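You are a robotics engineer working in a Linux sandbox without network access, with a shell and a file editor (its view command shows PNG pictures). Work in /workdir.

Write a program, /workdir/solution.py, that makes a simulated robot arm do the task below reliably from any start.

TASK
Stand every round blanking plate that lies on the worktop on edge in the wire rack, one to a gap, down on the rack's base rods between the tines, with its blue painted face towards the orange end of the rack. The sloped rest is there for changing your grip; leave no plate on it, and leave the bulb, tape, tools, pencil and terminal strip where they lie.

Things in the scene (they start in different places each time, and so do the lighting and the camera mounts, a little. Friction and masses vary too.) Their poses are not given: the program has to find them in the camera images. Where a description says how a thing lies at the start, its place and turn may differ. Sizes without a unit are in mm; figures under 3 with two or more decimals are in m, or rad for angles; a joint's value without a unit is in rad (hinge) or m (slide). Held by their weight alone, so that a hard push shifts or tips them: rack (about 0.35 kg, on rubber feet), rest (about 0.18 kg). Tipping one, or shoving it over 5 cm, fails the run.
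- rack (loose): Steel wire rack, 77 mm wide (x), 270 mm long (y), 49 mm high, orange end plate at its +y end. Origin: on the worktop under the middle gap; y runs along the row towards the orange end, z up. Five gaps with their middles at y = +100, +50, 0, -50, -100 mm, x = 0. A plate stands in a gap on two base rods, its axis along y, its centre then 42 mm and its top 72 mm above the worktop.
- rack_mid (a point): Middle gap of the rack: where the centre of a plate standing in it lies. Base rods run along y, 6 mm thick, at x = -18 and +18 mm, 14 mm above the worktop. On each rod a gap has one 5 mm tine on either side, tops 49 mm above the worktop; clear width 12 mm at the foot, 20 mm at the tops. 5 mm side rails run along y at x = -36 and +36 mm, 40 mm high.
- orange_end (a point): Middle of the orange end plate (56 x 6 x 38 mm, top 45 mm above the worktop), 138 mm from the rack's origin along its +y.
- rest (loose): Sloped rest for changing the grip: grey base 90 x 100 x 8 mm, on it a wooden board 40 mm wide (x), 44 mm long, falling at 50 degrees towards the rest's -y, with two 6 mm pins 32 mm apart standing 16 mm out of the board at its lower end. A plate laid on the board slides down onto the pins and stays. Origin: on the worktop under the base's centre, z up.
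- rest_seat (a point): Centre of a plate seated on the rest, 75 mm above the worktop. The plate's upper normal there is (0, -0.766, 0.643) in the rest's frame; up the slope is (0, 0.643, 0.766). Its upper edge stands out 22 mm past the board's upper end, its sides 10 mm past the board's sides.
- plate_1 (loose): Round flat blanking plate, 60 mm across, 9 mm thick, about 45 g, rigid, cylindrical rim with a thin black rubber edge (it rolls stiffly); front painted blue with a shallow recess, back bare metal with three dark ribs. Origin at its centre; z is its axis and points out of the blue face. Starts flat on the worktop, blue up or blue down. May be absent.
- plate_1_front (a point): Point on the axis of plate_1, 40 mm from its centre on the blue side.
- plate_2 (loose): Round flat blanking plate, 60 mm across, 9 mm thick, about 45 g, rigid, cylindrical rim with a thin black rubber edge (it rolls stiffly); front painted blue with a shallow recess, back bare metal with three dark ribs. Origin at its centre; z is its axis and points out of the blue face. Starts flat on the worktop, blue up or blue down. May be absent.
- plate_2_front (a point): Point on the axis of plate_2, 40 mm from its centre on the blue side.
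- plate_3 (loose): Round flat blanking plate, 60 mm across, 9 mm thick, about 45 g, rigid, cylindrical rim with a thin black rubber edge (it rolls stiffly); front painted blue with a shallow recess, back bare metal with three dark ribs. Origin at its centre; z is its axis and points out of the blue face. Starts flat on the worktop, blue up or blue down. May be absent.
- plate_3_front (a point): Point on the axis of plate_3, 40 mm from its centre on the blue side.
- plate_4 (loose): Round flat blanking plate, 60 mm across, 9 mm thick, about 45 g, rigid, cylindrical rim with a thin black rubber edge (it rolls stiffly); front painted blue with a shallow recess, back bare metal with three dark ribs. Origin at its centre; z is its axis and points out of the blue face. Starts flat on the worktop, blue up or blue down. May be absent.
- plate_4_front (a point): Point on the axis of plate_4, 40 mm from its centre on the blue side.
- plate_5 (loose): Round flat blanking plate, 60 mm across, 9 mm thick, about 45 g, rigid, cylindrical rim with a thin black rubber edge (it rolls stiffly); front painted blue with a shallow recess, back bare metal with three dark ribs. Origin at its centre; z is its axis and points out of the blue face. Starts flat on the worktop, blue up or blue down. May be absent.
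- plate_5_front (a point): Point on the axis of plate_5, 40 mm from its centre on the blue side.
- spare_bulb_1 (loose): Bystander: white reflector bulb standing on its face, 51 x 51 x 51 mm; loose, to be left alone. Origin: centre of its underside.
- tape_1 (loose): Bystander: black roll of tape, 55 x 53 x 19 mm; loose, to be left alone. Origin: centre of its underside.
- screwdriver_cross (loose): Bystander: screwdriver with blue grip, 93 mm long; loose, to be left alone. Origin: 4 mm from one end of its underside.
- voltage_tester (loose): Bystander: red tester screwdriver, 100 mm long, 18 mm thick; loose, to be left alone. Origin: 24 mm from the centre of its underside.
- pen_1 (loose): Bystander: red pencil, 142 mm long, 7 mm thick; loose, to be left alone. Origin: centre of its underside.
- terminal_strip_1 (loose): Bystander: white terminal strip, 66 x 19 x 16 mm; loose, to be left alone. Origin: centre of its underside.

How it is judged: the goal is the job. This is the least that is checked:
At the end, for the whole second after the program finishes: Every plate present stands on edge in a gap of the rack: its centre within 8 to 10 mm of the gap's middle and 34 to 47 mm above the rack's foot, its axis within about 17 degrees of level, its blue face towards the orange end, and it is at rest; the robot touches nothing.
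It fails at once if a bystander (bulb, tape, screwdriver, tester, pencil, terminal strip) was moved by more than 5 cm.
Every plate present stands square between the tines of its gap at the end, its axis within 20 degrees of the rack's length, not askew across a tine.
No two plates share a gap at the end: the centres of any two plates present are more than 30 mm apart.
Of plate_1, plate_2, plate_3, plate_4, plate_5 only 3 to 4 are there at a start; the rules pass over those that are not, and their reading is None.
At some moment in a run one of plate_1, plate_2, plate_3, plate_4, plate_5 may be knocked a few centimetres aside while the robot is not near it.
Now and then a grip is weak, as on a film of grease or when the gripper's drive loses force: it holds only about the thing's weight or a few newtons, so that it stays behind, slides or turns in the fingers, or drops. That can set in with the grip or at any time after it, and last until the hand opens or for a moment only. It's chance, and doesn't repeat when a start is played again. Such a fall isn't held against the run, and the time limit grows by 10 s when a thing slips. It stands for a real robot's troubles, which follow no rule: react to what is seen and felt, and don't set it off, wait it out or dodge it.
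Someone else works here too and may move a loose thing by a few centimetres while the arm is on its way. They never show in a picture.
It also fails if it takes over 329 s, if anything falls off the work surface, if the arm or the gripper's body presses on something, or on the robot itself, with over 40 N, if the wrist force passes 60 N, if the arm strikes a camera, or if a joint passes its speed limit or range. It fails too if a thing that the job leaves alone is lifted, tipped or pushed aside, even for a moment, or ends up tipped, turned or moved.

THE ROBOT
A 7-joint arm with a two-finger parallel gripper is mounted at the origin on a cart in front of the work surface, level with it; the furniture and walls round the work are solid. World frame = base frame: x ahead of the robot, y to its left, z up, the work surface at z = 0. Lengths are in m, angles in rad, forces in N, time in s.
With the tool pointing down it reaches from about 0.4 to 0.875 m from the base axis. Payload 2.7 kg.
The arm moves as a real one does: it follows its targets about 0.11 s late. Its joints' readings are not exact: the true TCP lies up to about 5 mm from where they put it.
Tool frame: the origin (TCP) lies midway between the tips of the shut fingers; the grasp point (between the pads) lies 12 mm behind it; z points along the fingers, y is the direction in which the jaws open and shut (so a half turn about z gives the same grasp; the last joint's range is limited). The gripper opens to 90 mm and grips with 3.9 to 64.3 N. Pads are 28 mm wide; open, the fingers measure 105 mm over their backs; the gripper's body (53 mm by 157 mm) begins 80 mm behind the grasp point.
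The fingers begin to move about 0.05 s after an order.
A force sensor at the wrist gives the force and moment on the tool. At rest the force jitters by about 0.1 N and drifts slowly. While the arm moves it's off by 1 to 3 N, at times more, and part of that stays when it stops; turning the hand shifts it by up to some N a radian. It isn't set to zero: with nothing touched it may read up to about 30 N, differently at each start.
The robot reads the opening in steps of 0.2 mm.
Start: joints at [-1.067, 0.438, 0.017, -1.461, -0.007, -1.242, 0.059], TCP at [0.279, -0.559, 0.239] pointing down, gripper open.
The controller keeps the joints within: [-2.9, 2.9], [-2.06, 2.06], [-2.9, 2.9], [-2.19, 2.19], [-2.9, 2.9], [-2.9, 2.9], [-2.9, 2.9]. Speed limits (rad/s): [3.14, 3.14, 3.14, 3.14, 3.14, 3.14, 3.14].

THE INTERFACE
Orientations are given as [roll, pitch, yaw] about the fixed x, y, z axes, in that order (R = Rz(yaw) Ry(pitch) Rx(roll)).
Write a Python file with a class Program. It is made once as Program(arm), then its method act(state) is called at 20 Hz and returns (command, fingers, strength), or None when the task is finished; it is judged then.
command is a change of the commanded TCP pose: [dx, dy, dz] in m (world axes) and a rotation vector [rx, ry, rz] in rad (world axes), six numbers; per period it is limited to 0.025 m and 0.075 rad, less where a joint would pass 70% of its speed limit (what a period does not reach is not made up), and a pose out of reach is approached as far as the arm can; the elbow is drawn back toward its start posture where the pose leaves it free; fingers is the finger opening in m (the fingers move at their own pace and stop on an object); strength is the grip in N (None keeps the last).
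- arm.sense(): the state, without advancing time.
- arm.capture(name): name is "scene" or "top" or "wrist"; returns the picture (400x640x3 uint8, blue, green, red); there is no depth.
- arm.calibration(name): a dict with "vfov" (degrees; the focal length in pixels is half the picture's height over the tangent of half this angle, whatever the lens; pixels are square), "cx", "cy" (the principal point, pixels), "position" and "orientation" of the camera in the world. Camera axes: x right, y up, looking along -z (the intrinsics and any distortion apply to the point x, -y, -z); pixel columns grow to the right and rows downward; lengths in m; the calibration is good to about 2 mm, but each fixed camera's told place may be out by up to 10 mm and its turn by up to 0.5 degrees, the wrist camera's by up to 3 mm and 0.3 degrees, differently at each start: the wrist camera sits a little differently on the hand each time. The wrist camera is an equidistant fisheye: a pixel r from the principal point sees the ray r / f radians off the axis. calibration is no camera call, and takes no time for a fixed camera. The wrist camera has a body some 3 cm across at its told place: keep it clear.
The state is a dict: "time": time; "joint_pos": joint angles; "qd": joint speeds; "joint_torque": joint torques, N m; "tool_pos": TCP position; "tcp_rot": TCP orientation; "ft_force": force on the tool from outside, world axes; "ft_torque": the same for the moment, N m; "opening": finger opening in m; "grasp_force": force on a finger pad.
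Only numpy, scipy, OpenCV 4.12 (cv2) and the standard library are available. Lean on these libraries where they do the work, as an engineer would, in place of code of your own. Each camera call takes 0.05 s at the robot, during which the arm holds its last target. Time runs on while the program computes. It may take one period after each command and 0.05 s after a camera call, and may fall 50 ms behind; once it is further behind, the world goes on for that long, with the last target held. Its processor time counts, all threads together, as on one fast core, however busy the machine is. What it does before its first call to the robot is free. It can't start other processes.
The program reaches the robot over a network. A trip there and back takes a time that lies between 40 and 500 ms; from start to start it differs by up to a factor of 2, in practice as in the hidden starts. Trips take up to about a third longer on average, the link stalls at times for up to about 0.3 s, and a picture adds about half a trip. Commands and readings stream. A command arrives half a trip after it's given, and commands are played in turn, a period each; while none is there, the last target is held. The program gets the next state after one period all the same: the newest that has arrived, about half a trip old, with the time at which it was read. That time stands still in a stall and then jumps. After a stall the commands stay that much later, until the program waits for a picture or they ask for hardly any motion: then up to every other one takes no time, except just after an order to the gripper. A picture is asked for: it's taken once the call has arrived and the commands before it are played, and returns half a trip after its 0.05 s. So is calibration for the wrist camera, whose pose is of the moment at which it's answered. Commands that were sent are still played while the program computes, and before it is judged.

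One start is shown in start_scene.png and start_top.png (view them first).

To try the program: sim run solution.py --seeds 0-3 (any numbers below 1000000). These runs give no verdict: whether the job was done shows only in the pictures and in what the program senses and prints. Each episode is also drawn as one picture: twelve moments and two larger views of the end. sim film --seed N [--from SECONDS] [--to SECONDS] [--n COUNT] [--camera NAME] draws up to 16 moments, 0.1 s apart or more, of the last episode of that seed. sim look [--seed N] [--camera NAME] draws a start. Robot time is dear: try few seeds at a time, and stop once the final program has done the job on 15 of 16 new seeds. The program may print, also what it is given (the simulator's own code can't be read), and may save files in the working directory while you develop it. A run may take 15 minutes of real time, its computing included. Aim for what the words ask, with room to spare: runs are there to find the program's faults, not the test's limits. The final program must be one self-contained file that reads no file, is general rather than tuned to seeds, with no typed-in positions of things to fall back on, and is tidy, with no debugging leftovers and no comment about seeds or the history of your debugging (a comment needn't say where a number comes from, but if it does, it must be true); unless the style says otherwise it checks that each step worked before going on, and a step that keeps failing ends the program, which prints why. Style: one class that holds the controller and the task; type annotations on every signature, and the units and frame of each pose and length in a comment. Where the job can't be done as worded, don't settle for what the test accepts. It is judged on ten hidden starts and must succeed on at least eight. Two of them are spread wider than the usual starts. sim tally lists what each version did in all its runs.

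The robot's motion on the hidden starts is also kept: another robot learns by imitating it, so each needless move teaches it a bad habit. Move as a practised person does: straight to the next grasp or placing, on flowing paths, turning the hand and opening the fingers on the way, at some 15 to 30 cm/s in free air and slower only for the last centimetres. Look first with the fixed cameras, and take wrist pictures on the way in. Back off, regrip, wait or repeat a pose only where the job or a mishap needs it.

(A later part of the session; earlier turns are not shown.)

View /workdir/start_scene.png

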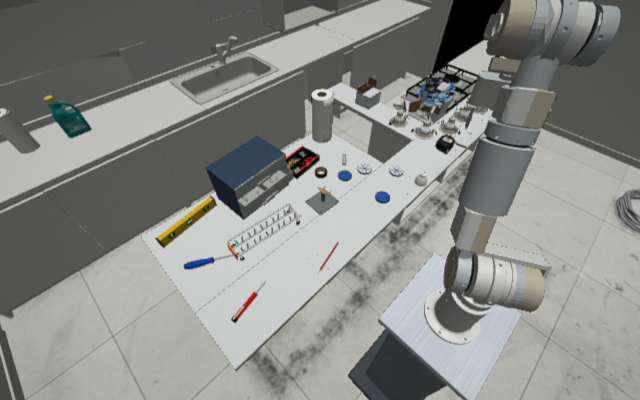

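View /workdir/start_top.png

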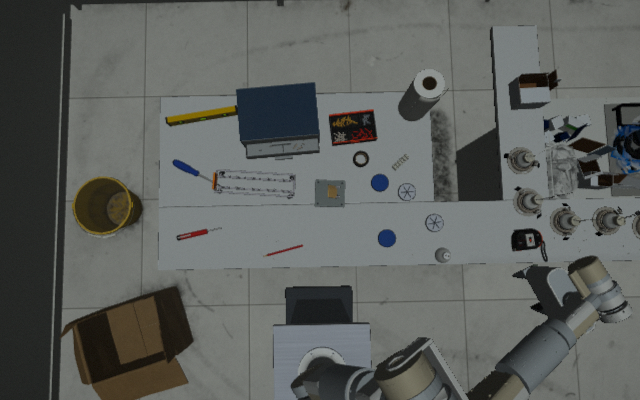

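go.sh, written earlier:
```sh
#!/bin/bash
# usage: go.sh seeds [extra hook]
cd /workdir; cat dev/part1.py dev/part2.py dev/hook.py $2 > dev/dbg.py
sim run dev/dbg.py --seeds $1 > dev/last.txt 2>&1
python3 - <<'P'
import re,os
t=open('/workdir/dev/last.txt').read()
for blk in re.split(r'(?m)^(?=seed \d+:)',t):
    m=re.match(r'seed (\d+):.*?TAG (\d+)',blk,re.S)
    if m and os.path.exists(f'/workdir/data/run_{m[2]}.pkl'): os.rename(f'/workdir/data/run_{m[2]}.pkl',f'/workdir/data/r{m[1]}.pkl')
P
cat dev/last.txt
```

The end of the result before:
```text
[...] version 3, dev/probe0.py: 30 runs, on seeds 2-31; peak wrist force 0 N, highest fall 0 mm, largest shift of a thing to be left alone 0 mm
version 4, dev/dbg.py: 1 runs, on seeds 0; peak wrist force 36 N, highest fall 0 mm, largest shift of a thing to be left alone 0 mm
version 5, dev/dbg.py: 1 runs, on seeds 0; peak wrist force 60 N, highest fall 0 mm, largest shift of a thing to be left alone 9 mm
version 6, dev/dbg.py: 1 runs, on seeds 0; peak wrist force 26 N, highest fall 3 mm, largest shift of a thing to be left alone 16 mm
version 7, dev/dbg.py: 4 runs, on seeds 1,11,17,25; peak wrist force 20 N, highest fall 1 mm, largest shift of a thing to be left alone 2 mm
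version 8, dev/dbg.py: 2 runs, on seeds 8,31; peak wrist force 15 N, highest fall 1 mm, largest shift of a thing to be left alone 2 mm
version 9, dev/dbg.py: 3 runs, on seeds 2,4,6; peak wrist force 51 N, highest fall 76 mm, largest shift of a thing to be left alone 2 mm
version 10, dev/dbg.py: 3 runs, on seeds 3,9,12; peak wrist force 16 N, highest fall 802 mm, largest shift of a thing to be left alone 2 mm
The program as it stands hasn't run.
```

```bash
cd /workdir && sed -n 314,700p solution.py
```

```bash
cd /workdir && sed -n 700,1082p solution.py
```

```bash
cd /workdir && time dev/go.sh 12,15 dev/drop2.py
```

```text
        return edge_samples(radius * radial + RIM_HALF * side, along, radial + side, DARK)
    edges = [edge_samples(PLATE_RADIUS * radial + RIM_HALF * face, along, face, DARK)[rim_in_sight]
             for face in (front, -front)]
    half_angle = np.arccos(min(PLATE_RADIUS / np.hypot(*eye[:2]), 1.0))
    for angle in np.arctan2(eye[1], eye[0]) + np.array([-half_angle, half_angle]):
        end = np.array([np.cos(angle), np.sin(angle), 0])
        edges.append(straight_edge(PLATE_RADIUS * end - RIM_HALF * front,
                                   PLATE_RADIUS * end + RIM_HALF * front, end, DARK, 4))
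    return np.concatenate(edges)


def held_outline(eye: Array) -> Array:
    """Silhouette of a plate against a background that may be darker than it is."""
    edges = plate_outline(eye)
    edges[:, 3] = ANY_COLOUR
    return edges


def pad_outline(opening: float) -> Array:
    """Outline of the two black pads of the hand at its widest opening (m), in the tool frame."""
    edges, x = [], TIP_HALF
    for side in (-1, 1):
        y = side * (opening / 2 + 0.00085)  # m, where the pad's face looks to be
        edges += [
            straight_edge((0.002 - x, y, 0), (x - 0.002, y, 0), (0, -side, 1), DARK, 14),
            straight_edge((-x, y, -0.004), (-0.013, y, -0.036), (-1, -side, 0), DARK, 10),
            straight_edge((x, y + side * 0.0008, 0), (x, y + side * 0.0024, 0), (1, 0, 1), DARK, 4)]
    return np.concatenate(edges)


# ---------------------------------------------------------------------------- fitting the outlines

MIN_EDGE = 0.025  # least rise per pixel that counts as an edge, as a share of the worktop's white
BLACK = 0.5       # brightest that a plate's rim looks, as a share of the worktop's white


def edge_strength(view: View, outline: Outline, pose: Array, reach: float) -> tuple[Array, ...]:
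    """Edge strength at half-pixel steps within reach (pixels) across an outline at a world pose.

    Returns the samples in sight (m, thing's frame), their pixels, their normals in the picture,
    the steps (pixels) and the strength at each sample and step.
    """
    points, along, outward, colour = outline(eye_in(view, pose)).swapaxes(0, 1)
    pixels, ahead, outside = project(view, transform(pose, np.stack(
        [points, points + 1e-4 * along, points + 1e-4 * outward])))
    normals = unit(ahead - pixels)[:, ::-1] * (1, -1)
    normals *= np.sign(np.sum(normals * (outside - pixels), axis=1, keepdims=True))
    steps = np.arange(-reach - 0.5, reach + 0.6, 0.5)
    profile = sample(view["image"], pixels[:, None] + steps[:, None] * normals[:, None])
    rise = profile[:, 2:] - profile[:, :-2]
    strength = np.where(colour.any(axis=1, keepdims=True), np.einsum("nsc,nc->ns", rise, colour),
                        np.abs(rise).max(axis=2))
    seen = sample(view["clear"], pixels[None])[0] > 0
    return points[seen], pixels[seen], normals[seen], steps[1:-1], strength[seen]


def outline_match(view: View, outline: Outline, pose: Array, reach: float) -> float:
    """How well (0..1) edges within reach (pixels) bear out a thing's outline at a world pose."""
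    strength = edge_strength(view, outline, pose, reach)[-1].max(axis=1)
    return float(np.tanh(np.maximum(strength, 0) / (3 * MIN_EDGE)).sum() / max(len(strength), 20))


def fit_outline(view: View, outline: Outline, guess: Array, doubt: Iterable[float],
                reaches: Iterable[float] = (8, 5, 3, 2)) -> tuple[Array, float]:
    """World pose that lays an outline on the picture's edges, and the share of it that fits.

    doubt is how far the guess may be out along (m) and about (rad) each of its own axes; edges are
    sought within each of reaches (pixels) in turn.
    """
    change, fitting = np.zeros(6), 0.0

    def posed(amount: Array) -> Array:
        return guess @ make_pose(*np.split(amount * doubt, 2))

    for reach in reaches:
        points, pixels, normals, steps, strength = edge_strength(view, outline, posed(change), reach)
        inner = strength[:, 1:-1]
        peaks = (inner > MIN_EDGE) & (inner >= strength[:, :-2]) & (inner > strength[:, 2:])
        merit = peaks * np.minimum(inner, 0.3) * np.exp(-(steps[1:-1] / reach) ** 2)
        found = np.flatnonzero(peaks.any(axis=1))
        if len(found) < 8:
            return guess, 0.0
        best = merit[found].argmax(axis=1) + 1
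        low, mid, high = (strength[found, best + k] for k in (-1, 0, 1))
        offsets = steps[best] + 0.25 * (low - high) / (low - 2 * mid + high)
        nudged = project(view, np.stack([transform(posed(change + 1e-3 * axis), points[found])
                                         for axis in np.eye(6)]))
        slope = np.sum((nudged - pixels[found]) * normals[found], axis=2).T / 1e-3
        matrix = np.vstack([slope, 0.7 * np.eye(6)])
        wanted = np.r_[offsets + slope @ change, np.zeros(6)]
        result = least_squares(lambda x: matrix @ x - wanted, change, lambda x: matrix.copy(),
                               loss="cauchy", f_scale=reach / 4, max_nfev=12, ftol=1e-3)
        change = result.x
        fitting = np.sum(np.abs(result.fun[:-6]) < 0.7) / max(len(points), 20)
    return posed(change), float(fitting)


# ------------------------------------------------------------------- finding the rest and the rack

def within_reach(point: Array) -> bool:
    """Whether a world point (m) lies in front of the robot where the hand can get to it."""
    return bool(point[0] > 0.25 and 0.33 < np.hypot(*point[:2]) < 0.88)


def colour_patches(view: View, hues: tuple[float, float], saturations: tuple[float, float],
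                   height: float) -> list[Array]:
    """World points (m), at a height (m), of patches of 1.5 to 32 square cm in a range of colour."""
    mask = cv2.inRange(cv2.cvtColor(view["image"], cv2.COLOR_BGR2HSV),
                       (hues[0], saturations[0], 0.12), (hues[1], saturations[1], 9.0))
    _, _, stats, centres = cv2.connectedComponentsWithStats(mask)
    eye, patches = view["pose"][:3, 3], []
    for area, ray in zip(stats[1:, cv2.CC_STAT_AREA], rays(view, centres[1:])):
        distance = (height - eye[2]) / min(ray[2], -1e-6)  # m
        if (area >= 12 and 1.5e-4 < area * (distance / view["focal"]) ** 2 < 3.2e-3
                and within_reach(eye + distance * ray)):
            patches.append(eye + distance * ray)
    return patches


def board_marks(view: View) -> list[Array]:
    """World points (m) at which the rest's wooden board may be."""
    return colour_patches(view, (18, 46), (0.25, 0.72), BOARD[2, 3])


def orange_marks(view: View) -> list[Array]:
    """World points (m) at which the rack's orange end may be."""
    return colour_patches(view, (12, 38), (0.55, 1.0), ORANGE[2, 3])


def poses_about(mark: Array, part: Array, yaws: Iterable[float]) -> list[Array]:
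    """World poses, one for each yaw, of a standing thing with a part (own frame) at mark (m)."""
    return [make_pose(mark, (0, 0, yaw)) @ make_pose(-part[:3, 3]) for yaw in yaws]


def survey(views: list[View], marks: Marks, part: Array, outline: Outline,
           yaw_step: float) -> Array | None:
    """World pose of the rest or the rack as the first view has it, or None if it is not seen.

    Each patch of its part's colour is tried in all the views at yaws that are yaw_step (rad) apart.
    """
    yaws = np.arange(-np.pi, np.pi, yaw_step)
    other_marks = [marks(view) for view in views[1:]]
    best, best_match = None, 0.5
    for mark in marks(views[0]):
        twins = [min(found, key=lambda point: np.linalg.norm(point - mark), default=mark)
                 for found in other_marks]
        twins = [twin if np.linalg.norm(twin - mark) < 0.05 else mark for twin in twins]
        match = np.mean([[outline_match(view, outline, pose, 1.0)
                          for pose in poses_about(point, part, yaws)]
                         for view, point in zip(views, [mark, *twins])], axis=0)
        if match.max() > best_match:
            best, best_match = poses_about(mark, part, [yaws[match.argmax()]])[0], match.max()
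    return best


def relocate(view: View, last: Array, marks: Marks, part: Array, outline: Outline) -> Array | None:
    """World pose, in a wrist picture, of the rest or the rack that was at last; None if not seen."""
    doubt = (0.01, 0.01, 0.004, 0, 0, 0.1)
    best, best_fit = fit_outline(view, outline, last, doubt)
    for mark in marks(view):
        explained = best_fit > 0.6 and apart(make_pose(mark), best @ part) < 0.012
        if not explained and apart(make_pose(mark), last @ part) < 0.10:
            guesses = poses_about(mark, part, yaw_of(last) + np.linspace(-0.5, 0.5, 25))
            guess = max(guesses, key=lambda pose: outline_match(view, outline, pose, 2.0))
            pose, fit = fit_outline(view, outline, guess, doubt)
            if fit > best_fit:
                best, best_fit = pose, fit
    return best if best_fit > 0.45 and abs(best[2, 3]) < 0.01 else None


# ------------------------------------------------------------------------------ finding the plates

PLAN_STEP = 0.0025                                            # m per pixel of a plan
WORK_CENTRE, WORK_HALF = np.array([0.58, 0.0]), (0.36, 0.68)  # m, world: the area within reach


def plan_grid(centre: Array, half: tuple[float, float], height: float) -> Array:
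    """World points (m) of a plan that reaches half (m) from centre: rows go by x, columns by y."""
    x, y = (c + np.arange(-h, h + 1e-9, PLAN_STEP) for c, h in zip(centre, half))
    return np.stack(np.broadcast_arrays(x[:, None], y, height), axis=-1)


def plate_templates() -> tuple[Array, list[Array]]:
    """Plans of a plate's blue face (how blue) and of its ribbed back at six turns (how dark)."""
    x, y, _ = np.moveaxis(plan_grid(np.zeros(2), (0.0375, 0.0375), 0), -1, 0)
    radius = np.hypot(x, y)
    rim = np.exp(-((radius - PLATE_RADIUS) / 0.003) ** 2)
    backs = []
    for turn in np.radians(np.arange(0, 60, 10)):
        off_rib = np.min([np.abs(x * np.sin(a) - y * np.cos(a))
                          for a in turn + np.radians([0, 60, 120])], axis=0)
        ribs = np.exp(-(off_rib / 0.003) ** 2) * (radius < 0.023)
        backs.append((rim + ribs).astype(np.float32))
    return (radius < PLATE_RADIUS).astype(np.float32), backs


BLUE_FACE, RIBBED_BACKS = plate_templates()


def lying_plates(view: View, centre: Array, half: tuple[float, float]) -> list[Array]:
    """Rough world poses of the plates that lie flat within half (m) of centre (m, world)."""
    grid = plan_grid(centre, half, PLATE_THICKNESS)
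    image = cv2.GaussianBlur(view["image"], (0, 0), 1.0) if view["fisheye"] else view["image"]
    plan = sample(image, project(view, grid))
    blue = blueness(plan)
    lines = cv2.morphologyEx(plan.mean(axis=2), cv2.MORPH_BLACKHAT, np.ones((5, 5)))
    lines = cv2.GaussianBlur(lines, (0, 0), 0.6)
    margin = len(BLUE_FACE) // 2
    inner = np.s_[margin:-margin, margin:-margin]
    front = cv2.matchTemplate(blue, BLUE_FACE, cv2.TM_CCOEFF_NORMED)
    front *= cv2.blur(blue, (11, 11))[inner] > 0.15
    back = np.max([cv2.matchTemplate(lines, t, cv2.TM_CCOEFF_NORMED) for t in RIBBED_BACKS], axis=0)
    back *= cv2.blur(lines, (11, 11))[inner] > 0.03
    plates = []
    for match, least, side in ((front, 0.78, np.eye(4)), (back, 0.55, FLIP)):
        peaks = (match > least) & (match == cv2.dilate(match, np.ones((25, 25))))
        plates += [make_pose((*point[:2], PLATE_HALF)) @ side
                   for point in grid[inner][peaks] if within_reach(point)]
    return plates


def plate_guesses(view: View) -> list[Array]:
    """World poses, z towards the camera, of plates that would explain the picture's round patches."""
    blue, shade = blueness(view["image"]) > 0.15, view["image"].max(axis=2)
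    clear = view["clear"] > 0
    dark = [(shade < level) & clear for level in (0.25, 0.42)]
    thick = [cv2.morphologyEx(mask.astype(np.uint8), cv2.MORPH_OPEN, np.ones((4, 4))) for mask in dark]
    solid = [cv2.morphologyEx(mask.astype(np.uint8), cv2.MORPH_CLOSE, np.ones((9, 9)))
             for mask in (blue & clear, blue & clear | dark[0])]
    guesses = []
    for mask in (*solid, *thick, shade < 0.58, shade < 0.8):
        for contour in cv2.findContours(mask.astype(np.uint8), cv2.RETR_LIST,
                                        cv2.CHAIN_APPROX_NONE)[0]:
            if not 60 < len(contour) < 700:
                continue
            directions = rays(view, cv2.convexHull(contour)[:, 0].astype(float))
            facing = make_pose(view["pose"][:3, 3], lean_to(-unit(directions.mean(axis=0))))
            local = directions @ facing[:3, :3]
            middle, sides, angle = cv2.minAreaRect((local[:, :2] / -local[:, 2:]).astype(np.float32))
            distance = 2 * PLATE_RADIUS / max(*sides, 1e-6)  # m
            long_axis = np.radians(angle + 90 * (sides[1] > sides[0]))
            centre = facing @ make_pose(distance * np.r_[middle, -1], (0, 0, long_axis))
            if -0.05 < centre[2, 3] < 0.12 and within_reach(centre[:3, 3]):
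                tilt = np.arccos(np.clip(1.1 * min(sides) / max(sides) - 0.12, 0, 1))
                guesses += [centre @ make_pose(turn=(side * tilt, 0, 0)) for side in (-1, 1)]
    return guesses


def rim_blackness(view: View, plate: Array) -> float:
    """Share of the rim facing the camera that is black, for a plate at a world pose."""
    eye, radial = eye_in(view, plate), ring(48)
    facing = radial[radial @ unit(eye * (1, 1, 0)) > 0.65]
    colours = colours_at(view, transform(plate, PLATE_RADIUS * facing))
    return float(np.mean(colours.max(axis=1) < BLACK)) if len(colours) else 0.0


def face_side(view: View, plate: Array) -> int:
    """1 if the face in sight of a plate at a world pose is blue, -1 if it has ribs, else 0."""
    face = np.array([0, 0, np.copysign(PLATE_HALF, eye_in(view, plate)[2])])
    hub, disc = (colours_at(view, transform(plate, face + radius * ring(48)))
                 for radius in (0.001, 0.016))
    if len(disc) < 24 or not len(hub):
        return 0
    if np.mean(blueness(disc) > 0.15) > 0.4:
        return 1
    metal = np.percentile(disc.mean(axis=1), 70)
    return -1 if metal > 0.2 and hub.mean() < 0.8 * metal else 0


def plates_in_sight(view: View, likely: list[Array]) -> list[tuple[Array, bool]]:
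    """World poses of the plates in a wrist picture, however they lie, the surest first.

    likely are world poses worth trying. With each plate comes whether a face is in sight; if not,
    its z axis may point out of either face.
    """
    found = []
    for guess in lying_plates(view, view["pose"][:2, 3], (0.35, 0.35)):
        plate, fit = fit_outline(view, plate_outline, guess, (0.005, 0.005, 0.01, 0, 0, 0))
        if fit > 0.85:
            found.append((3.0, plate, True))
    for guess in likely + plate_guesses(view):
        if (np.linalg.norm(guess[:2, 3] - view["pose"][:2, 3]) > 0.22
                or len(colours_at(view, plate_points(guess))) < 26):
            continue
        plate, fit = fit_outline(view, plate_outline, guess, (0.02, 0.02, 0.02, 0.3, 0.3, 0))
        eye = eye_in(view, plate)
        side = 0 if edge_on(eye) else face_side(view, plate)
        black = rim_blackness(view, plate)
        if fit > 0.55 and black > 0.5 and (side or edge_on(eye) and black > 0.9):
            found.append((fit + black / 2, plate @ FLIP if side * eye[2] < 0 else plate, side != 0))
    plates: list[tuple[Array, bool]] = []
    for _, plate, sided in sorted(found, key=lambda item: -item[0]):
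        if all(off_sight(view["pose"][:3, 3], other, plate) > 0.012 for other, _ in plates):
            plates.append((plate, sided))
    return plates


def held_centre(view: View, tcp: Array) -> Array | None:
    """Centre (m, tool frame) of the plate held by its faces, from the two ends of its black rim."""
    eye = eye_in(view, tcp) * (1, 0, 1)
    angles = np.radians(np.arange(4, 35.5, 0.02))  # from tool z towards tool -x
    directions = np.c_[-np.sin(angles), np.zeros_like(angles), np.cos(angles)]
    pixels = project(view, transform(tcp, eye + 0.19 * directions))
    shade = sample(view["image"], pixels[None])[0].max(axis=1)
    runs, count = ndimage.label(shade < (np.percentile(shade, 30) + 0.75) / 2)
    if not count:
        return None
    rim = np.flatnonzero(runs == np.bincount(runs)[1:].argmax() + 1)
    half_angle = (angles[rim[-1]] - angles[rim[0]]) / 2 + 1e-6
    centre = eye + PLATE_RADIUS / np.sin(half_angle) * directions[rim[len(rim) // 2]]
    return centre if abs(centre[0]) < 0.03 and 0.003 < centre[2] < 0.035 else None


# ------------------------------------------------------------------------------ what is in the way

BULK_HEIGHT = 0.19  # m, parts of the hand below this keep clear of large things on the worktop


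def bulk_distance(view: View) -> Array:
    """Plan of the work area: distance (m, negative inside) to the nearest large thing.

    A large thing is a dark patch of over 180 square cm, with the greyer parts on its near side.
    """
    shade = sample(view["image"], project(view, plan_grid(WORK_CENTRE, WORK_HALF, 0))).min(axis=2)
    dark, grey = (cv2.morphologyEx((shade < level).astype(np.uint8), cv2.MORPH_OPEN, np.ones((5, 5)))
                  for level in (0.5, 0.9))
    _, labels, stats, _ = cv2.connectedComponentsWithStats(dark)
    large = (stats[:, cv2.CC_STAT_AREA] * PLAN_STEP ** 2 > 0.018)[labels] & (dark > 0)
    bulk = ndimage.binary_dilation(large, [[1], [1], [0]], iterations=32, mask=grey > 0)
    return PLAN_STEP * (ndimage.distance_transform_edt(~bulk) - ndimage.distance_transform_edt(bulk))


def finger_clutter(view: View, plate: Array, yaws: Array) -> Array:
    """For each hand yaw, how much (0..1) lies where the fingers go down beside a plate's pose."""
    half = 0.08  # m
    grid = plan_grid(plate[:2, 3], (half, half), plate[2, 3])
    pixels = project(view, grid)
    plan = sample(view["image"], pixels)
    known = (sample(view["clear"], pixels) > 0) & (
        np.linalg.norm(grid - plate[:3, 3], axis=2) > PLATE_RADIUS + 0.006)
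    if not known.any():
        return np.zeros(len(yaws))
    worktop = np.percentile(plan[known], 65, axis=0) + 1e-3
    contrast = cv2.GaussianBlur(np.abs(plan / worktop - 1).max(axis=2) * known, (0, 0), 1.5)
    nearness = cv2.GaussianBlur(np.clip((contrast - 0.07) / 0.08, 0, 1), (0, 0), 2.5)
    finger = box_points((-0.017, 0.038), (0.017, 0.052), 4)  # m, tool x and y, with a margin
    spots = np.stack([np.vstack([finger, -finger]) @ make_pose(turn=(0, 0, yaw))[:2, :2].T
                      for yaw in yaws])
    return sample(nearness, (spots[..., ::-1] + half) / PLAN_STEP).max(axis=1)


# ----------------------------------------------------------------------------------------- the arm

PERIOD = 0.05  # s
JOINT_AXES = np.array([(0, 0, 1), (0, 1, 0), (0, 0, 1), (0, -1, 0), (0, 0, 1), (0, -1, 0),
                       (0, 0, 1)], float)
LINKS = np.array([(0, 0, 0.2588), (0, 0.0707, 0), (0, 0, 0.4993), (0, -0.0598, 0), (0, 0, 0.4342),
                  (0, -0.0437, 0), (0, 0, 0.3317)])  # m, to the next joint, in each link's frame
JOINT_RANGE = np.array([2.9, 2.06, 2.9, 2.19, 2.9, 2.9, 2.9]) - 0.01            # rad
START_JOINTS = np.array([-1.067, 0.438, 0.017, -1.461, -0.007, -1.242, 0.059])  # rad
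ELBOW_DRAW = 0.7 * np.array([0, 1, 1, 1, 1, 1, 0])  # 1/s, the controller's pull to START_JOINTS
SPEED, TURN_SPEED, JOINT_SPEED = 0.28, 1.38, 1.85   # m/s, rad/s and rad/s in free air
TOUCH_SPEED = 0.025                                 # m/s at the end of an approach
STILL_SPEED = 0.04                                  # m/s read, below which a picture is asked for
LAG_PERIODS = 5                                     # from a command to the reading that shows it


def arm_model(joints: Array) -> tuple[Array, Array]:
    """World pose of the TCP and its 6x7 Jacobian (world axes) at some joint angles (rad)."""
    pose, origins, axes = np.eye(4), np.empty((7, 3)), np.empty((7, 3))
    for i in range(7):
        origins[i], axes[i] = pose[:3, 3], pose[:3, :3] @ JOINT_AXES[i]
        pose[:3, :3] = pose[:3, :3] @ cv2.Rodrigues(JOINT_AXES[i] * joints[i])[0]
        pose[:3, 3] += pose[:3, :3] @ LINKS[i]
    pose[:3, :2] *= -1
    return pose, np.vstack([np.cross(axes, pose[:3, 3] - origins).T, axes.T])


def joint_path(joints: Array, stances: Array, duration: float) -> Array:
    """Joint angles (rad) with which the controller follows some stances in a duration (s)."""
    path = []
    for stance in stances:
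        pose, jacobian = arm_model(joints)
        error = pose_change(pose, stance_pose(stance))
        step = ELBOW_DRAW * (START_JOINTS - joints) * duration / len(stances)
        free = np.ones(7, bool)
        for _ in range(2):
```

```text
        for _ in range(2):
            usable = jacobian * free
            step = step + usable.T @ np.linalg.solve(usable @ usable.T + 1e-5 * np.eye(6),
                                                     error - jacobian @ step)
            free = np.abs(joints + step) < JOINT_RANGE
            step = np.clip(joints + step, -JOINT_RANGE, JOINT_RANGE) - joints
            if free.all():
                break
        joints = joints + step
        path.append(joints)
    return np.array(path)


def rounded_path(corners: list[Array], count: int) -> Array:
    """count evenly spaced stances along straight legs between corners, the corners rounded."""
    scale = np.array([1, 1, 1, 0.15, 0.15, 0.15])  # m per m and m per rad
    lengths = np.linalg.norm(np.diff(corners, axis=0) * scale, axis=1) + 1e-9
    blends = np.minimum(0.08 / lengths, 0.5)
    share = np.linspace(0, 1, 12)[:, None]
    points = [corners[0]]
    for i in range(1, len(corners) - 1):
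        points.append(corners[i] + (1 - share) ** 2 * blends[i - 1] * (corners[i - 1] - corners[i])
                      + share ** 2 * blends[i] * (corners[i + 1] - corners[i]))
    points = np.vstack([*points, corners[-1]])
    run = np.r_[0, np.cumsum(np.linalg.norm(np.diff(points, axis=0) * scale, axis=1) + 1e-9)]
    return interp1d(run / run[-1], points, axis=0)(np.linspace(0, 1, count))


def timed_path(joints: Array, corners: list[Array], end_speed: float) -> Array:
    """One stance per period along corners, within the speed limits of the TCP and the joints.

    The TCP gathers speed over the first centimetres and slows to end_speed (m/s) over the last.
    """
    path = rounded_path(corners, 41)
    legs = np.diff(path, axis=0)
    lengths = np.linalg.norm(legs[:, :3], axis=1)
    run = np.cumsum(lengths) - lengths / 2
    speeds = np.minimum(SPEED, np.minimum(0.07 + 5 * run, end_speed + 3.5 * (lengths.sum() - run)))
    times = np.maximum(lengths / speeds, np.linalg.norm(legs[:, 3:], axis=1) / TURN_SPEED)
    joint_legs = np.diff(joint_path(joints, path, times.sum()), axis=0)
    times[2:] = np.maximum(times, np.abs(joint_legs).max(axis=1) / JOINT_SPEED)[2:]
    clock = np.r_[0, np.cumsum(np.maximum(times, ndimage.uniform_filter1d(times, 5)) + 1e-6)]
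    ticks = np.diff(np.linspace(0, 1, int(clock[-1] / PERIOD) + 2))
    ramp = np.hanning(9)[1:-1]
    progress = np.clip(np.cumsum(np.convolve(ticks, ramp / ramp.sum())), 0, 1)
    return make_interp_spline(clock / clock[-1], path, k=2)(progress)


# ---------------------------------------------------------------------------------------- the task

RIM_OPENING, FACE_OPENING, RELEASE_OPENING = 0.076, 0.028, 0.021  # m between the pads
GRIP = 25.0            # N
TOUCH_FORCE = 7.0      # N, a change in the wrist force that means contact
ARRIVED = 0.004        # m, contact this near the end of an approach is no fault
TIP_CLEARANCE = 0.003  # m from the underside of a plate held by its rim up to the fingertips
FACE_REACH = 0.0135    # m from the centre of a plate held by its faces to the fingertips
TRAVEL_HEIGHT = 0.125  # m, TCP above the worktop, at which the hand clears the rest and the rack
MAX_TRIES = 4          # at one step
MAX_LOOKOUTS = 12      # in one search
MAX_MISHAPS = 8        # lost plates in one run


def face_grip(swing: float, shyness: float) -> Array:
    """TCP pose, in a plate's slope frame, that holds it by the faces.

    The hand is swung (rad) about the plate's axis and kept back from it by shyness (m).
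    """
    reach = FACE_REACH + shyness + TIP_HALF * abs(np.sin(swing))  # m, to the fingertips' middle
    return make_pose(turn=(0, 0, swing)) @ make_pose((0, reach, 0), (np.pi / 2, 0, 0))


def laying_pose(skew: Array) -> Array:
    """Pose, in the rest's frame, in which a plate is let go, skewed (rad about x, y) to the seat."""
    turn = make_pose(turn=(*skew, 0))
    board = box_points((-0.020, -0.028, -PLATE_HALF), (0.020, 0.008, -PLATE_HALF))  # m, seat frame
    lift = np.max(board @ turn[:3, 2] + PLATE_HALF) / turn[2, 2]  # m, until it clears the board
    return SEAT @ make_pose((0, 0.0025, 0.002 + lift)) @ turn


def standing_pose(gap: float, lean: float = 0.0) -> Array:
    """Pose, in the rack's frame, of a plate that stands in a gap (m) and leans (rad) on the tines."""
    foot = 0.024  # m from the plate's centre down to where it rests on the rods
    return (make_pose((0, gap, STAND_HEIGHT - foot), (lean - np.pi / 2, 0, 0))
            @ make_pose((0, -foot, 0)))


class Program:
    """The controller and the task: act() plays the commands that the generator run() yields."""

    def __init__(self, arm: Any) -> None:
        self.arm = arm
        self.state: dict[str, Any] = {}
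        self.steps = self.run()
        self.stance = np.zeros(6)           # the commanded stance
        self.fingers = 0.09                 # m, the commanded opening
        self.held_width = 0.0               # m across the plate in the hand, 0 with an empty hand
        self.held = np.eye(4)               # pose of that plate in the tool frame
        self.wrist_lens: dict[str, Any] = {}
        self.camera = np.eye(4)             # pose of the wrist camera in the tool frame
        self.top: View = {}                 # the top camera's picture of the start
        self.top_fix: Array | None = None   # world shift that makes the top camera agree with the arm
        self.bulk = np.zeros((1, 1))        # m, see bulk_distance
        self.rest = np.eye(4)               # world pose
        self.rack = np.eye(4)               # world pose
        self.plates: list[Array] = []       # world poses of the plates that wait on the worktop
        self.lost: list[Array] = []         # m, world: where each missing plate was last
        self.filled: set[float] = set()     # m, rack frame: the gaps that hold a plate

    def act(self, state: dict[str, Any]) -> tuple[Array, float, float] | None:
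        """One control period."""
        self.state = state
        try:
            command = next(self.steps, None)
        except RuntimeError as failure:
            print(f"Stopped at {state['time']:.1f} s: {failure}.")
            return None
        return None if command is None else (command, self.fingers, GRIP)

    def run(self) -> Steps:
        """The whole task."""
        self.stance = pose_stance(self.tcp(), self.state["joint_pos"][0])
        self.calibrate_wrist()
        self.survey_worktop()
        mishaps = 0
        while self.plates or self.lost:
            plate = (yield from self.search()) if self.lost else None
            if plate is None and not self.plates:
                raise RuntimeError("a plate is lost and no camera shows it")
            if not (yield from self.rack_plate(self.next_plate() if plate is None else plate)):
                self.lost.append(self.state["tool_pos"])
            if not self.plates and not self.lost:
                yield from self.check_rack()
            if self.lost:
                print(f"{self.state['time']:.1f} s: a plate is not where it should be.")
                mishaps += 1
            if mishaps > MAX_MISHAPS:
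                raise RuntimeError("plates keep being dropped or missed")
        print(f"{len(self.filled)} plates stand in the rack.")

    def rack_plate(self, plate: Array) -> Steps:
        """Bring the plate at a world pose into the rack; returns False if it is lost on the way."""
        gap = self.gap_of(plate)
        if gap is not None:
            self.filled.add(gap)
            return True
        if self.by_rim(plate):
            if not (yield from self.take_by_rim(plate)):
                return False
            plate = yield from self.lay_on_rest()
        if plate is None or not (yield from self.take_by_faces(plate)):
            return False
        return (yield from self.stand_in_rack())

    # ----- moving

    def tcp(self) -> Array:
        """World pose of the TCP as the arm reads it."""
        return euler_pose(self.state["tool_pos"], self.state["tcp_rot"])

    def command(self, stance: Array) -> Array:
        """The command that takes the arm's target to a stance."""
        change = pose_change(stance_pose(self.stance), stance_pose(stance))
        self.stance = stance
        return change

    def dropped(self) -> bool:
        """Whether the fingers have closed on the place of a plate that they held."""
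        slack = 0.002 if self.state["grasp_force"] < 1.0 else 0.005  # m
        return self.state["opening"] < self.held_width - slack

    def route(self, goal: Array, height: float = TRAVEL_HEIGHT) -> list[Array]:
        """Stances that lead up to a height (m), across, and down to a goal stance."""
        ends = [moved(end, (0, 0, height - end[2])) for end in (self.stance, goal)
                if end[2] < height - 0.01]
        return [*ends, goal]

    def travel(self, corners: list[Array], opening: float | None = None) -> Steps:
        """Move through free air by way of some stances; brake early if the plate is dropped.

        The fingers go to opening (m), if it is given, once the hand is 3 cm on its way.
        """
        path = timed_path(self.state["joint_pos"], [self.stance, *corners], 0.12)
        for i, stance in enumerate(path):
            if self.dropped() and 0 < i < len(path) - 5:
                braking = i - 1 + np.cumsum([0.85, 0.7, 0.5, 0.3, 0.15])
                for slower in interp1d(range(len(path)), path, axis=0)(braking):
                    yield self.command(slower)
                return
            if opening and (i == len(path) - 1 or np.linalg.norm((stance - path[0])[:3]) > 0.03):
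                self.fingers = opening
            yield self.command(stance)

    def approach(self, goal: Array, lead_in: Array) -> Steps:
        """Move to a world TCP pose, coming in from lead_in (m, world axes) away from it.

        Trims out the error that joint friction leaves, and stops if the hand meets something or
        drops its plate. Returns whether it arrived.
        """
        end, way_out = pose_stance(goal, self.stance[5]), unit(lead_in)
        across = np.eye(3) - np.outer(way_out, way_out)
        lagging = np.clip((self.state["tool_pos"] - self.stance[:3]) @ way_out, -0.002, 0.002)  # m
        corners = [self.stance, moved(end, lead_in), moved(end, (0.0004 - lagging / 2) * way_out)]
        path = timed_path(self.state["joint_pos"], corners, TOUCH_SPEED)
        free_force, read_at, trim = self.state["ft_force"], self.state["time"], np.zeros(3)
        for i, stance in enumerate([*path, path[-1], path[-1]]):
            left = self.state["tool_pos"] - end[:3]  # m, world
            if np.linalg.norm(self.state["ft_force"] - free_force) > TOUCH_FORCE or self.dropped():
                back = self.state["tool_pos"] + 0.0005 * way_out - self.stance[:3]  # m, world
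                periods = int(np.linalg.norm(back) / 0.018) + 1
                for _ in range(periods):
                    yield self.command(moved(self.stance, back / periods))
                return np.linalg.norm(left) < ARRIVED and not self.dropped()
            aimed = across @ (path[max(i - LAG_PERIODS, 0), :3] - end[:3])
            if (self.state["time"] > read_at and np.linalg.norm(aimed) < 0.002
                    and np.linalg.norm(left) < 0.02):
                trim -= 0.15 * np.clip(across @ left - aimed, -0.002, 0.002)
            read_at = self.state["time"]
            yield self.command(moved(stance, trim))
        return True

    def grip(self, width: float, plate: Array) -> Steps:
        """Close the fingers on a plate at a world pose; returns whether they stop at width (m)."""
        self.fingers, last, start = 0.0, self.state, self.state["opening"]
        for _ in range(40):
            yield np.zeros(6)
            now = self.state
            if (now["time"] > last["time"] and now["opening"] < start - 0.002
                    and abs(now["opening"] - last["opening"]) < 0.0005):
                break
            last = now
        if abs(self.state["opening"] - width) > 0.003:
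            yield from self.release(start)
            return False
        self.held_width, self.held = width, np.linalg.inv(self.tcp()) @ plate
        self.held[1, 3] = 0.0
        return True

    def release(self, opening: float) -> Steps:
        """Open the fingers to an opening (m)."""
        self.fingers, self.held_width = opening, 0.0
        for _ in range(40):
            yield np.zeros(6)
            if self.state["opening"] > opening - 0.005:
                return
        raise RuntimeError("the fingers do not open")

    # ----- choosing how to hold the hand

    def crowding_cost(self, stance: Array, opening: float) -> float:
        """Rises from 0 as the hand nears large things, the worktop, the rest or the rack."""
        tcp, boxes = stance_pose(stance), hand_boxes(opening)
        points = transform(tcp, np.vstack([box_points(*box, 3) for box in boxes]))
        cells = (points[points[:, 2] < BULK_HEIGHT, :2] - WORK_CENTRE + WORK_HALF) / PLAN_STEP
        to_bulk = ndimage.map_coordinates(self.bulk, cells.T, order=1, mode="nearest").min(initial=1)
        things = transform(np.linalg.inv(tcp), np.vstack([
            transform(self.rest, REST_POINTS), transform(self.rack, RACK_POINTS),
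            *(plate_points(self.rack @ standing_pose(gap)) for gap in self.filled)]))[:, None]
        to_things = np.maximum(boxes[:, 0] - things, things - boxes[:, 1]).max(axis=2).min()
        return (80 * max(0.0, 0.02 - to_bulk) + 500 * max(0.0, 0.003 - to_things)
                + 1000 * max(0.0, -points[:, 2].min()))

    def strain_cost(self, stance: Array) -> float:
        """Rises from 0 as a stance folds the elbow, swings it aside or is out of reach."""
        count = int(np.abs(stance - self.stance).max() / 0.2) + 5
        line = np.vstack([np.linspace(self.stance, stance, count), [stance] * 3])
        joints = joint_path(self.state["joint_pos"], line, 2.5)[-1]
        miss = np.linalg.norm(pose_change(arm_model(joints)[0], stance_pose(stance)))
        return (200 * max(0.0, miss - 0.001) + 30 * max(0.0, abs(joints[3]) - 2.11)
                + 2 * max(0.0, abs(joints[2]) - 0.6) + 0.5 * max(0.0, abs(joints[6]) - 2.6))

    def cheapest(self, options: list[Option], opening: float) -> tuple[int, float]:
        """Index and whole cost of the best option, counting crowding at an opening (m) and strain."""
        best, least = 0, np.inf
        for i in np.argsort([cost for cost, _ in options]):
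            cost, stance = options[i]
            if cost >= least:
                break
            cost += self.crowding_cost(stance, opening)
            if cost < least:
                cost += self.strain_cost(stance)
            if cost < least:
                best, least = int(i), cost
        return best, least

    def windings(self, pose: Array) -> list[Array]:
        """The stances of a world TCP pose whose yaw the last joint may reach, turning either way."""
        bearing = np.arctan2(pose[1, 3], pose[0, 3])
        stances = [pose_stance(pose, bearing + side) for side in (-0.25, 0.25)]
        return stances if abs(stances[0][5] - stances[1][5]) > 1 else stances[:1]

    def rim_stance(self, plate: Array, view: View) -> tuple[Array, float]:
        """Stance and cost of the best rim grasp of a plate at a world pose that a view shows."""
        upper = slope_frame(plate)[:3, 2]
        tips = plate[:3, 3] + (TIP_CLEARANCE - PLATE_HALF) * upper
        yaws = self.stance[5] + np.radians(np.arange(-350, 351, 10))
        yaws = yaws[np.abs(yaws - np.arctan2(tips[1], tips[0])) < 2.8]
        turns = np.abs([yaws - self.stance[5], yaws - yaw_of(self.rest) + np.pi / 2]) / TURN_SPEED
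        trips = [[np.linalg.norm(tips[:2] - place[:2]) / SPEED]  # s, here to there and on to the rest
                 for place in (self.stance, self.rest[:3, 3])]
        costs = (6 * finger_clutter(view, plate, yaws) + 0.2 * (turns[0] > 0)
                 + np.sum(0.3 * np.maximum(turns - trips, 0) + 0.05 * turns, axis=0))
        options = []
        for (cost, yaw), pitch in product(zip(costs, yaws), (0.0, -0.18, 0.18)):
            pose = stance_pose(np.r_[tips, lean_to(upper)[:2], yaw]) @ make_pose(turn=(0, pitch, 0))
            options.append((cost + 6 * abs(pitch), pose_stance(pose, yaw)))
        best, cost = self.cheapest(options, RIM_OPENING)
        return options[best][1], cost

    def face_stance(self, plate: Array) -> tuple[Array, float]:
        """Stance and cost of the best face grasp of a plate at a world pose."""
        options = []
        grips = [(swing, 0.0) for swing in np.radians(np.arange(-25, 26, 5))] + [(0.0, 0.008)]
        for (swing, shyness), spin in product(grips, (0, np.pi)):
            pose = slope_frame(plate) @ face_grip(swing, shyness) @ make_pose(turn=(0, 0, spin))
            cost = 3 * abs(swing) + 100 * shyness
            options += [(cost + 0.3 * abs(stance[5] - self.stance[5]), stance)
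                        for stance in self.windings(pose)]
        best, cost = self.cheapest(options, FACE_OPENING)
        return options[best][1], cost

    def seated(self, plate: Array) -> bool:
        """Whether a plate at a world pose lies on the rest's seat."""
        seat = self.rest @ SEAT
        return apart(plate, seat) < 0.012 and abs(plate[:3, 2] @ seat[:3, 2]) > 0.95

    def by_rim(self, plate: Array) -> bool:
        """Whether a plate at a world pose is better taken by its rim than by its faces."""
        slope = np.degrees(np.arccos(min(abs(plate[2, 2]), 1.0)))
        if self.seated(plate) or not 35 < slope < 55:
            return slope < 45 and not self.seated(plate)
        return self.rim_stance(plate, self.top)[1] - 2 < self.face_stance(plate)[1]

    def next_plate(self) -> Array:
        """Take the nearest waiting plate with room for the fingers off the list: its world pose."""
        yaws = np.radians(np.arange(0, 180, 10))
        costs = [apart(plate, self.tcp()) + 3 * finger_clutter(self.top, plate, yaws).min()
                 for plate in self.plates]
        return self.plates.pop(int(np.argmin(costs)))

    # ----- looking

    def fixed_view(self, name: str) -> View:
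        """A picture from a fixed camera."""
        lens = self.arm.calibration(name)
        return make_view(self.arm.capture(name), lens,
                         euler_pose(lens["position"], lens["orientation"]), False)

    def top_view(self) -> View:
        """A new picture from the top camera, with the camera's world pose as corrected so far."""
        return {**self.fixed_view("top"), "pose": self.top["pose"]}

    def look(self) -> Steps:
        """Let the arm come to rest and return a wrist picture in which the hand is marked."""
        for period in range(24):
            opening = self.state["opening"]
            yield np.zeros(6)
            speeds = arm_model(self.state["joint_pos"])[1] @ self.state["qd"]
            speed = np.linalg.norm(speeds[:3]) + 0.2 * np.linalg.norm(speeds[3:])  # m/s
            if period and speed < STILL_SPEED and abs(self.state["opening"] - opening) < 0.001:
                break
        image = self.arm.capture("wrist")
        self.state = self.arm.sense()
        tcp = self.tcp()
        unreached = np.abs(pose_change(stance_pose(self.stance), tcp))
        if unreached[:3].max() > 0.006 or unreached[3:].max() > 0.02:
            self.stance = pose_stance(tcp, self.stance[5])
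        view = make_view(image, self.wrist_lens, tcp @ self.camera, True)
        for box in hand_boxes(self.state["opening"])[:4]:
            hide(view, transform(tcp, box_points(*box)))
        view["clear"][BODY_ROW:] = 0
        return view

    def calibrate_wrist(self) -> None:
        """Find where the wrist camera sits on the hand from where it sees the finger pads."""
        lens = self.wrist_lens = self.arm.calibration("wrist")
        told = np.linalg.inv(self.tcp()) @ euler_pose(lens["position"], lens["orientation"])
        view = make_view(self.arm.capture("wrist"), lens, told, True)
        pads = pad_outline(self.state["opening"])
        hand, fit = fit_outline(view, lambda _: pads, np.eye(4), (0.003, 0.003, 0.003, 0, 0, 0))
        self.camera = np.linalg.inv(hand) @ told if fit > 0.6 else told

    def survey_worktop(self) -> None:
        """Find the plates, the rest, the rack and the large things with the fixed cameras."""
```

```text
seed 12: ran (98.38 s, 3.6 s of it while the program computed)
  peaks (forces smoothed over 0.04 s; joint_speed as a share of its limit): {'wrist_N': 11.73, 'joint_speed': 0.42}; upsets: ['plate_2 knocked at 16.7 s']
  printed:
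    TAG 98496
    ## DROP t=15.71 [  8.3  75.2 129.9]
          WEAK gf 4.4 w 9.0 t 15.91 stand_in_rack
          stand_in_rack approach False t=16.53 left [ 2.5 -0.8 68.1] dF [-0.1 -0.1  0.1]
    16.8 s: a plate is not where it should be.
    17.07 search look#4 q=[  47   54   34 -160  -20 -104 -212] 
          stray [500.7 397.2  78.7] [16. 99. -0.] False
    18.18 search look#5 q=[  56   54   28 -152  -16 -110 -212] 
    21.84 search look#6 q=[ -31   58  -15 -154   10 -103 -239] 
          stray [ 549.  -222.9    6.3] [   0.   -0. -100.] True
    ## DROP t=51.77 [ 10.1  70.4 130.1]
          WEAK gf 0.0 w 9.8 t 51.92 stand_in_rack
          stand_in_rack approach False t=52.42 left [-0.1 -0.6 70.8] dF [ 0.6 -0.  -0. ]
    52.7 s: a plate is not where it should be.
    52.96 search look#15 q=[  46   53   36 -161  -21 -104 -211] 
          stray [507.7 398.   39.1] [ 21.  95. -24.] True
    56.5 s: a plate is not where it should be.
    57.99 search look#17 q=[ -12   37  -32 -187   14  -93  -35] 
    59.86 search look#18 q=[  26   28  -13 -187    4  -99   26] 
    61.84 search look#19 q=[  67   32    1 -181   -1 -101   84] 
    63.08 search look#20 q=[  68   29    0 -172    0 -113   83] 
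    65.02 search look#21 q=[  29   15  -22 -191    4 -109   22] 
    66.91 search look#22 q=[ -31   32  -27 -170   10 -113  -45] 
          WEAK gf 6.2 w 59.5 t 72.60 lay_on_rest
    ## DROP t=81.00 [ 13.4  15.7 126.7]
          WEAK gf 0.0 w 9.4 t 81.15 stand_in_rack
          stand_in_rack approach False t=81.67 left [-0.5 -1.4 69.3] dF [-0.1 -0.6  0.2]
    82.0 s: a plate is not where it should be.
    82.20 search look#27 q=[  40   47   35 -171  -19  -99 -217] 
    83.47 search look#28 q=[  42   53   24 -156  -14 -107 -221] 
          stray [499.3 349.7  40.5] [ 15.  96. -25.] True
          stray [672.8 455.1  29.1] [ 80. -46.  39.] False
    83.5 s: a plate is not where it should be.
    83.95 search look#29 q=[  43   53   23 -155  -13 -107 -222] 
          stray [673.7 455.5  26.5] [ 80. -45.  39.] False
    85.04 search look#30 q=[  39   55   15 -149   -9 -110 -223] 
    88.20 search look#31 q=[ -32   50  -17 -163   10 -102 -240] 
    89.95 search look#32 q=[   5   41   -6 -168    3 -105 -190] 
    91.84 search look#33 q=[  48   38    2 -172   -1 -104 -138] 
    92.90 search look#34 q=[  48   36    1 -163    0 -116 -139] 
    94.83 search look#35 q=[   6   28  -14 -173    4 -113 -197] 
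    96.79 search look#36 q=[ -47   48  -14 -146    7 -121 -238] 
    Stopped at 96.7 s: a plate is lost and no camera shows it.
seed 15: ran (85.53 s, 2.48 s of it while the program computed)
  peaks (forces smoothed over 0.04 s; joint_speed as a share of its limit): {'wrist_N': 18.14, 'joint_speed': 0.57}; upsets: ['plate_4 knocked at 38.6 s']
  printed:
    TAG 27744
          WEAK gf 4.7 w 59.7 t 5.21 lay_on_rest
    5.7 s: a plate is not where it should be.
    6.84 search look#1 q=[ -20   38    0 -180    0  -96   91] 
          stray [ 546.7 -195.5    5.6] [   0.   -0. -100.] True
          rest [435.5  93.9  -0.1] yaw -7.5 moved 8.0
    ## DROP t=18.90 [  -1.7 -103.8  122.9]
          rack [533.  287.6   1.9] yaw -12.9 moved 11.6
          WEAK gf 0.0 w 13.8 t 19.19 stand_in_rack
          stand_in_rack approach False t=19.44 left [ 4.6 11.5 67. ] dF [-0.7  0.   0.5]
    19.7 s: a plate is not where it should be.
    19.98 search look#6 q=[  41   41    2 -180   -1  -93   66] 
    21.16 search look#7 q=[  50   31    0 -190    0  -93   72] 
    22.48 search look#8 q=[  61   23   -3 -206    1  -85   80] 
          stray [381.2 160.5   5.8] [   0.   -0. -100.] True
          stray [381.3 161.4   8.8] [ 13.  -8. -99.] True
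          WEAK gf 14.0 w 59.3 t 26.30 lay_on_rest
    ## DROP t=49.33 [-10.1 -79.1 127.1]
          WEAK gf 0.0 w 10.9 t 49.48 stand_in_rack
          stand_in_rack approach False t=50.01 left [ 0.2  0.7 71. ] dF [ 0.2  0.1 -0. ]
    50.3 s: a plate is not where it should be.
    50.54 search look#17 q=[  45   44    5 -175   -3  -95   74] 
          stray [532.6 233.9 107.3] [23. 97.  1.] False
    51.89 search look#18 q=[  62   47    6 -164   -3 -104   91] 
          stray [520.5 236.4  38.8] [23. 97.  2.] True
    ## DROP t=65.49 [-32.4 -93.2 141. ]
          WEAK gf 0.0 w 10.9 t 65.64 stand_in_rack
    66.1 s: a plate is not where it should be.
    66.53 search look#22 q=[  48   53   25 -162  -30 -120 -104] 
    67.70 search look#23 q=[  32   41   17 -175   -8  -98 -136] 
          stray [436.4 242.   12.6] [   0.   -0. -100.] True
    84.08 check_rack look#28 q=[  56   51   -2 -165    1  -99   77] 
    3 plates stand in the rack.
seed 12 drawn, picture: /workdir/pics/film_50_12.png
seed 15 drawn, picture: /workdir/pics/film_50_15.png
2 run

real	1m48.719s
user	0m0.053s
sys	0m0.012s
```

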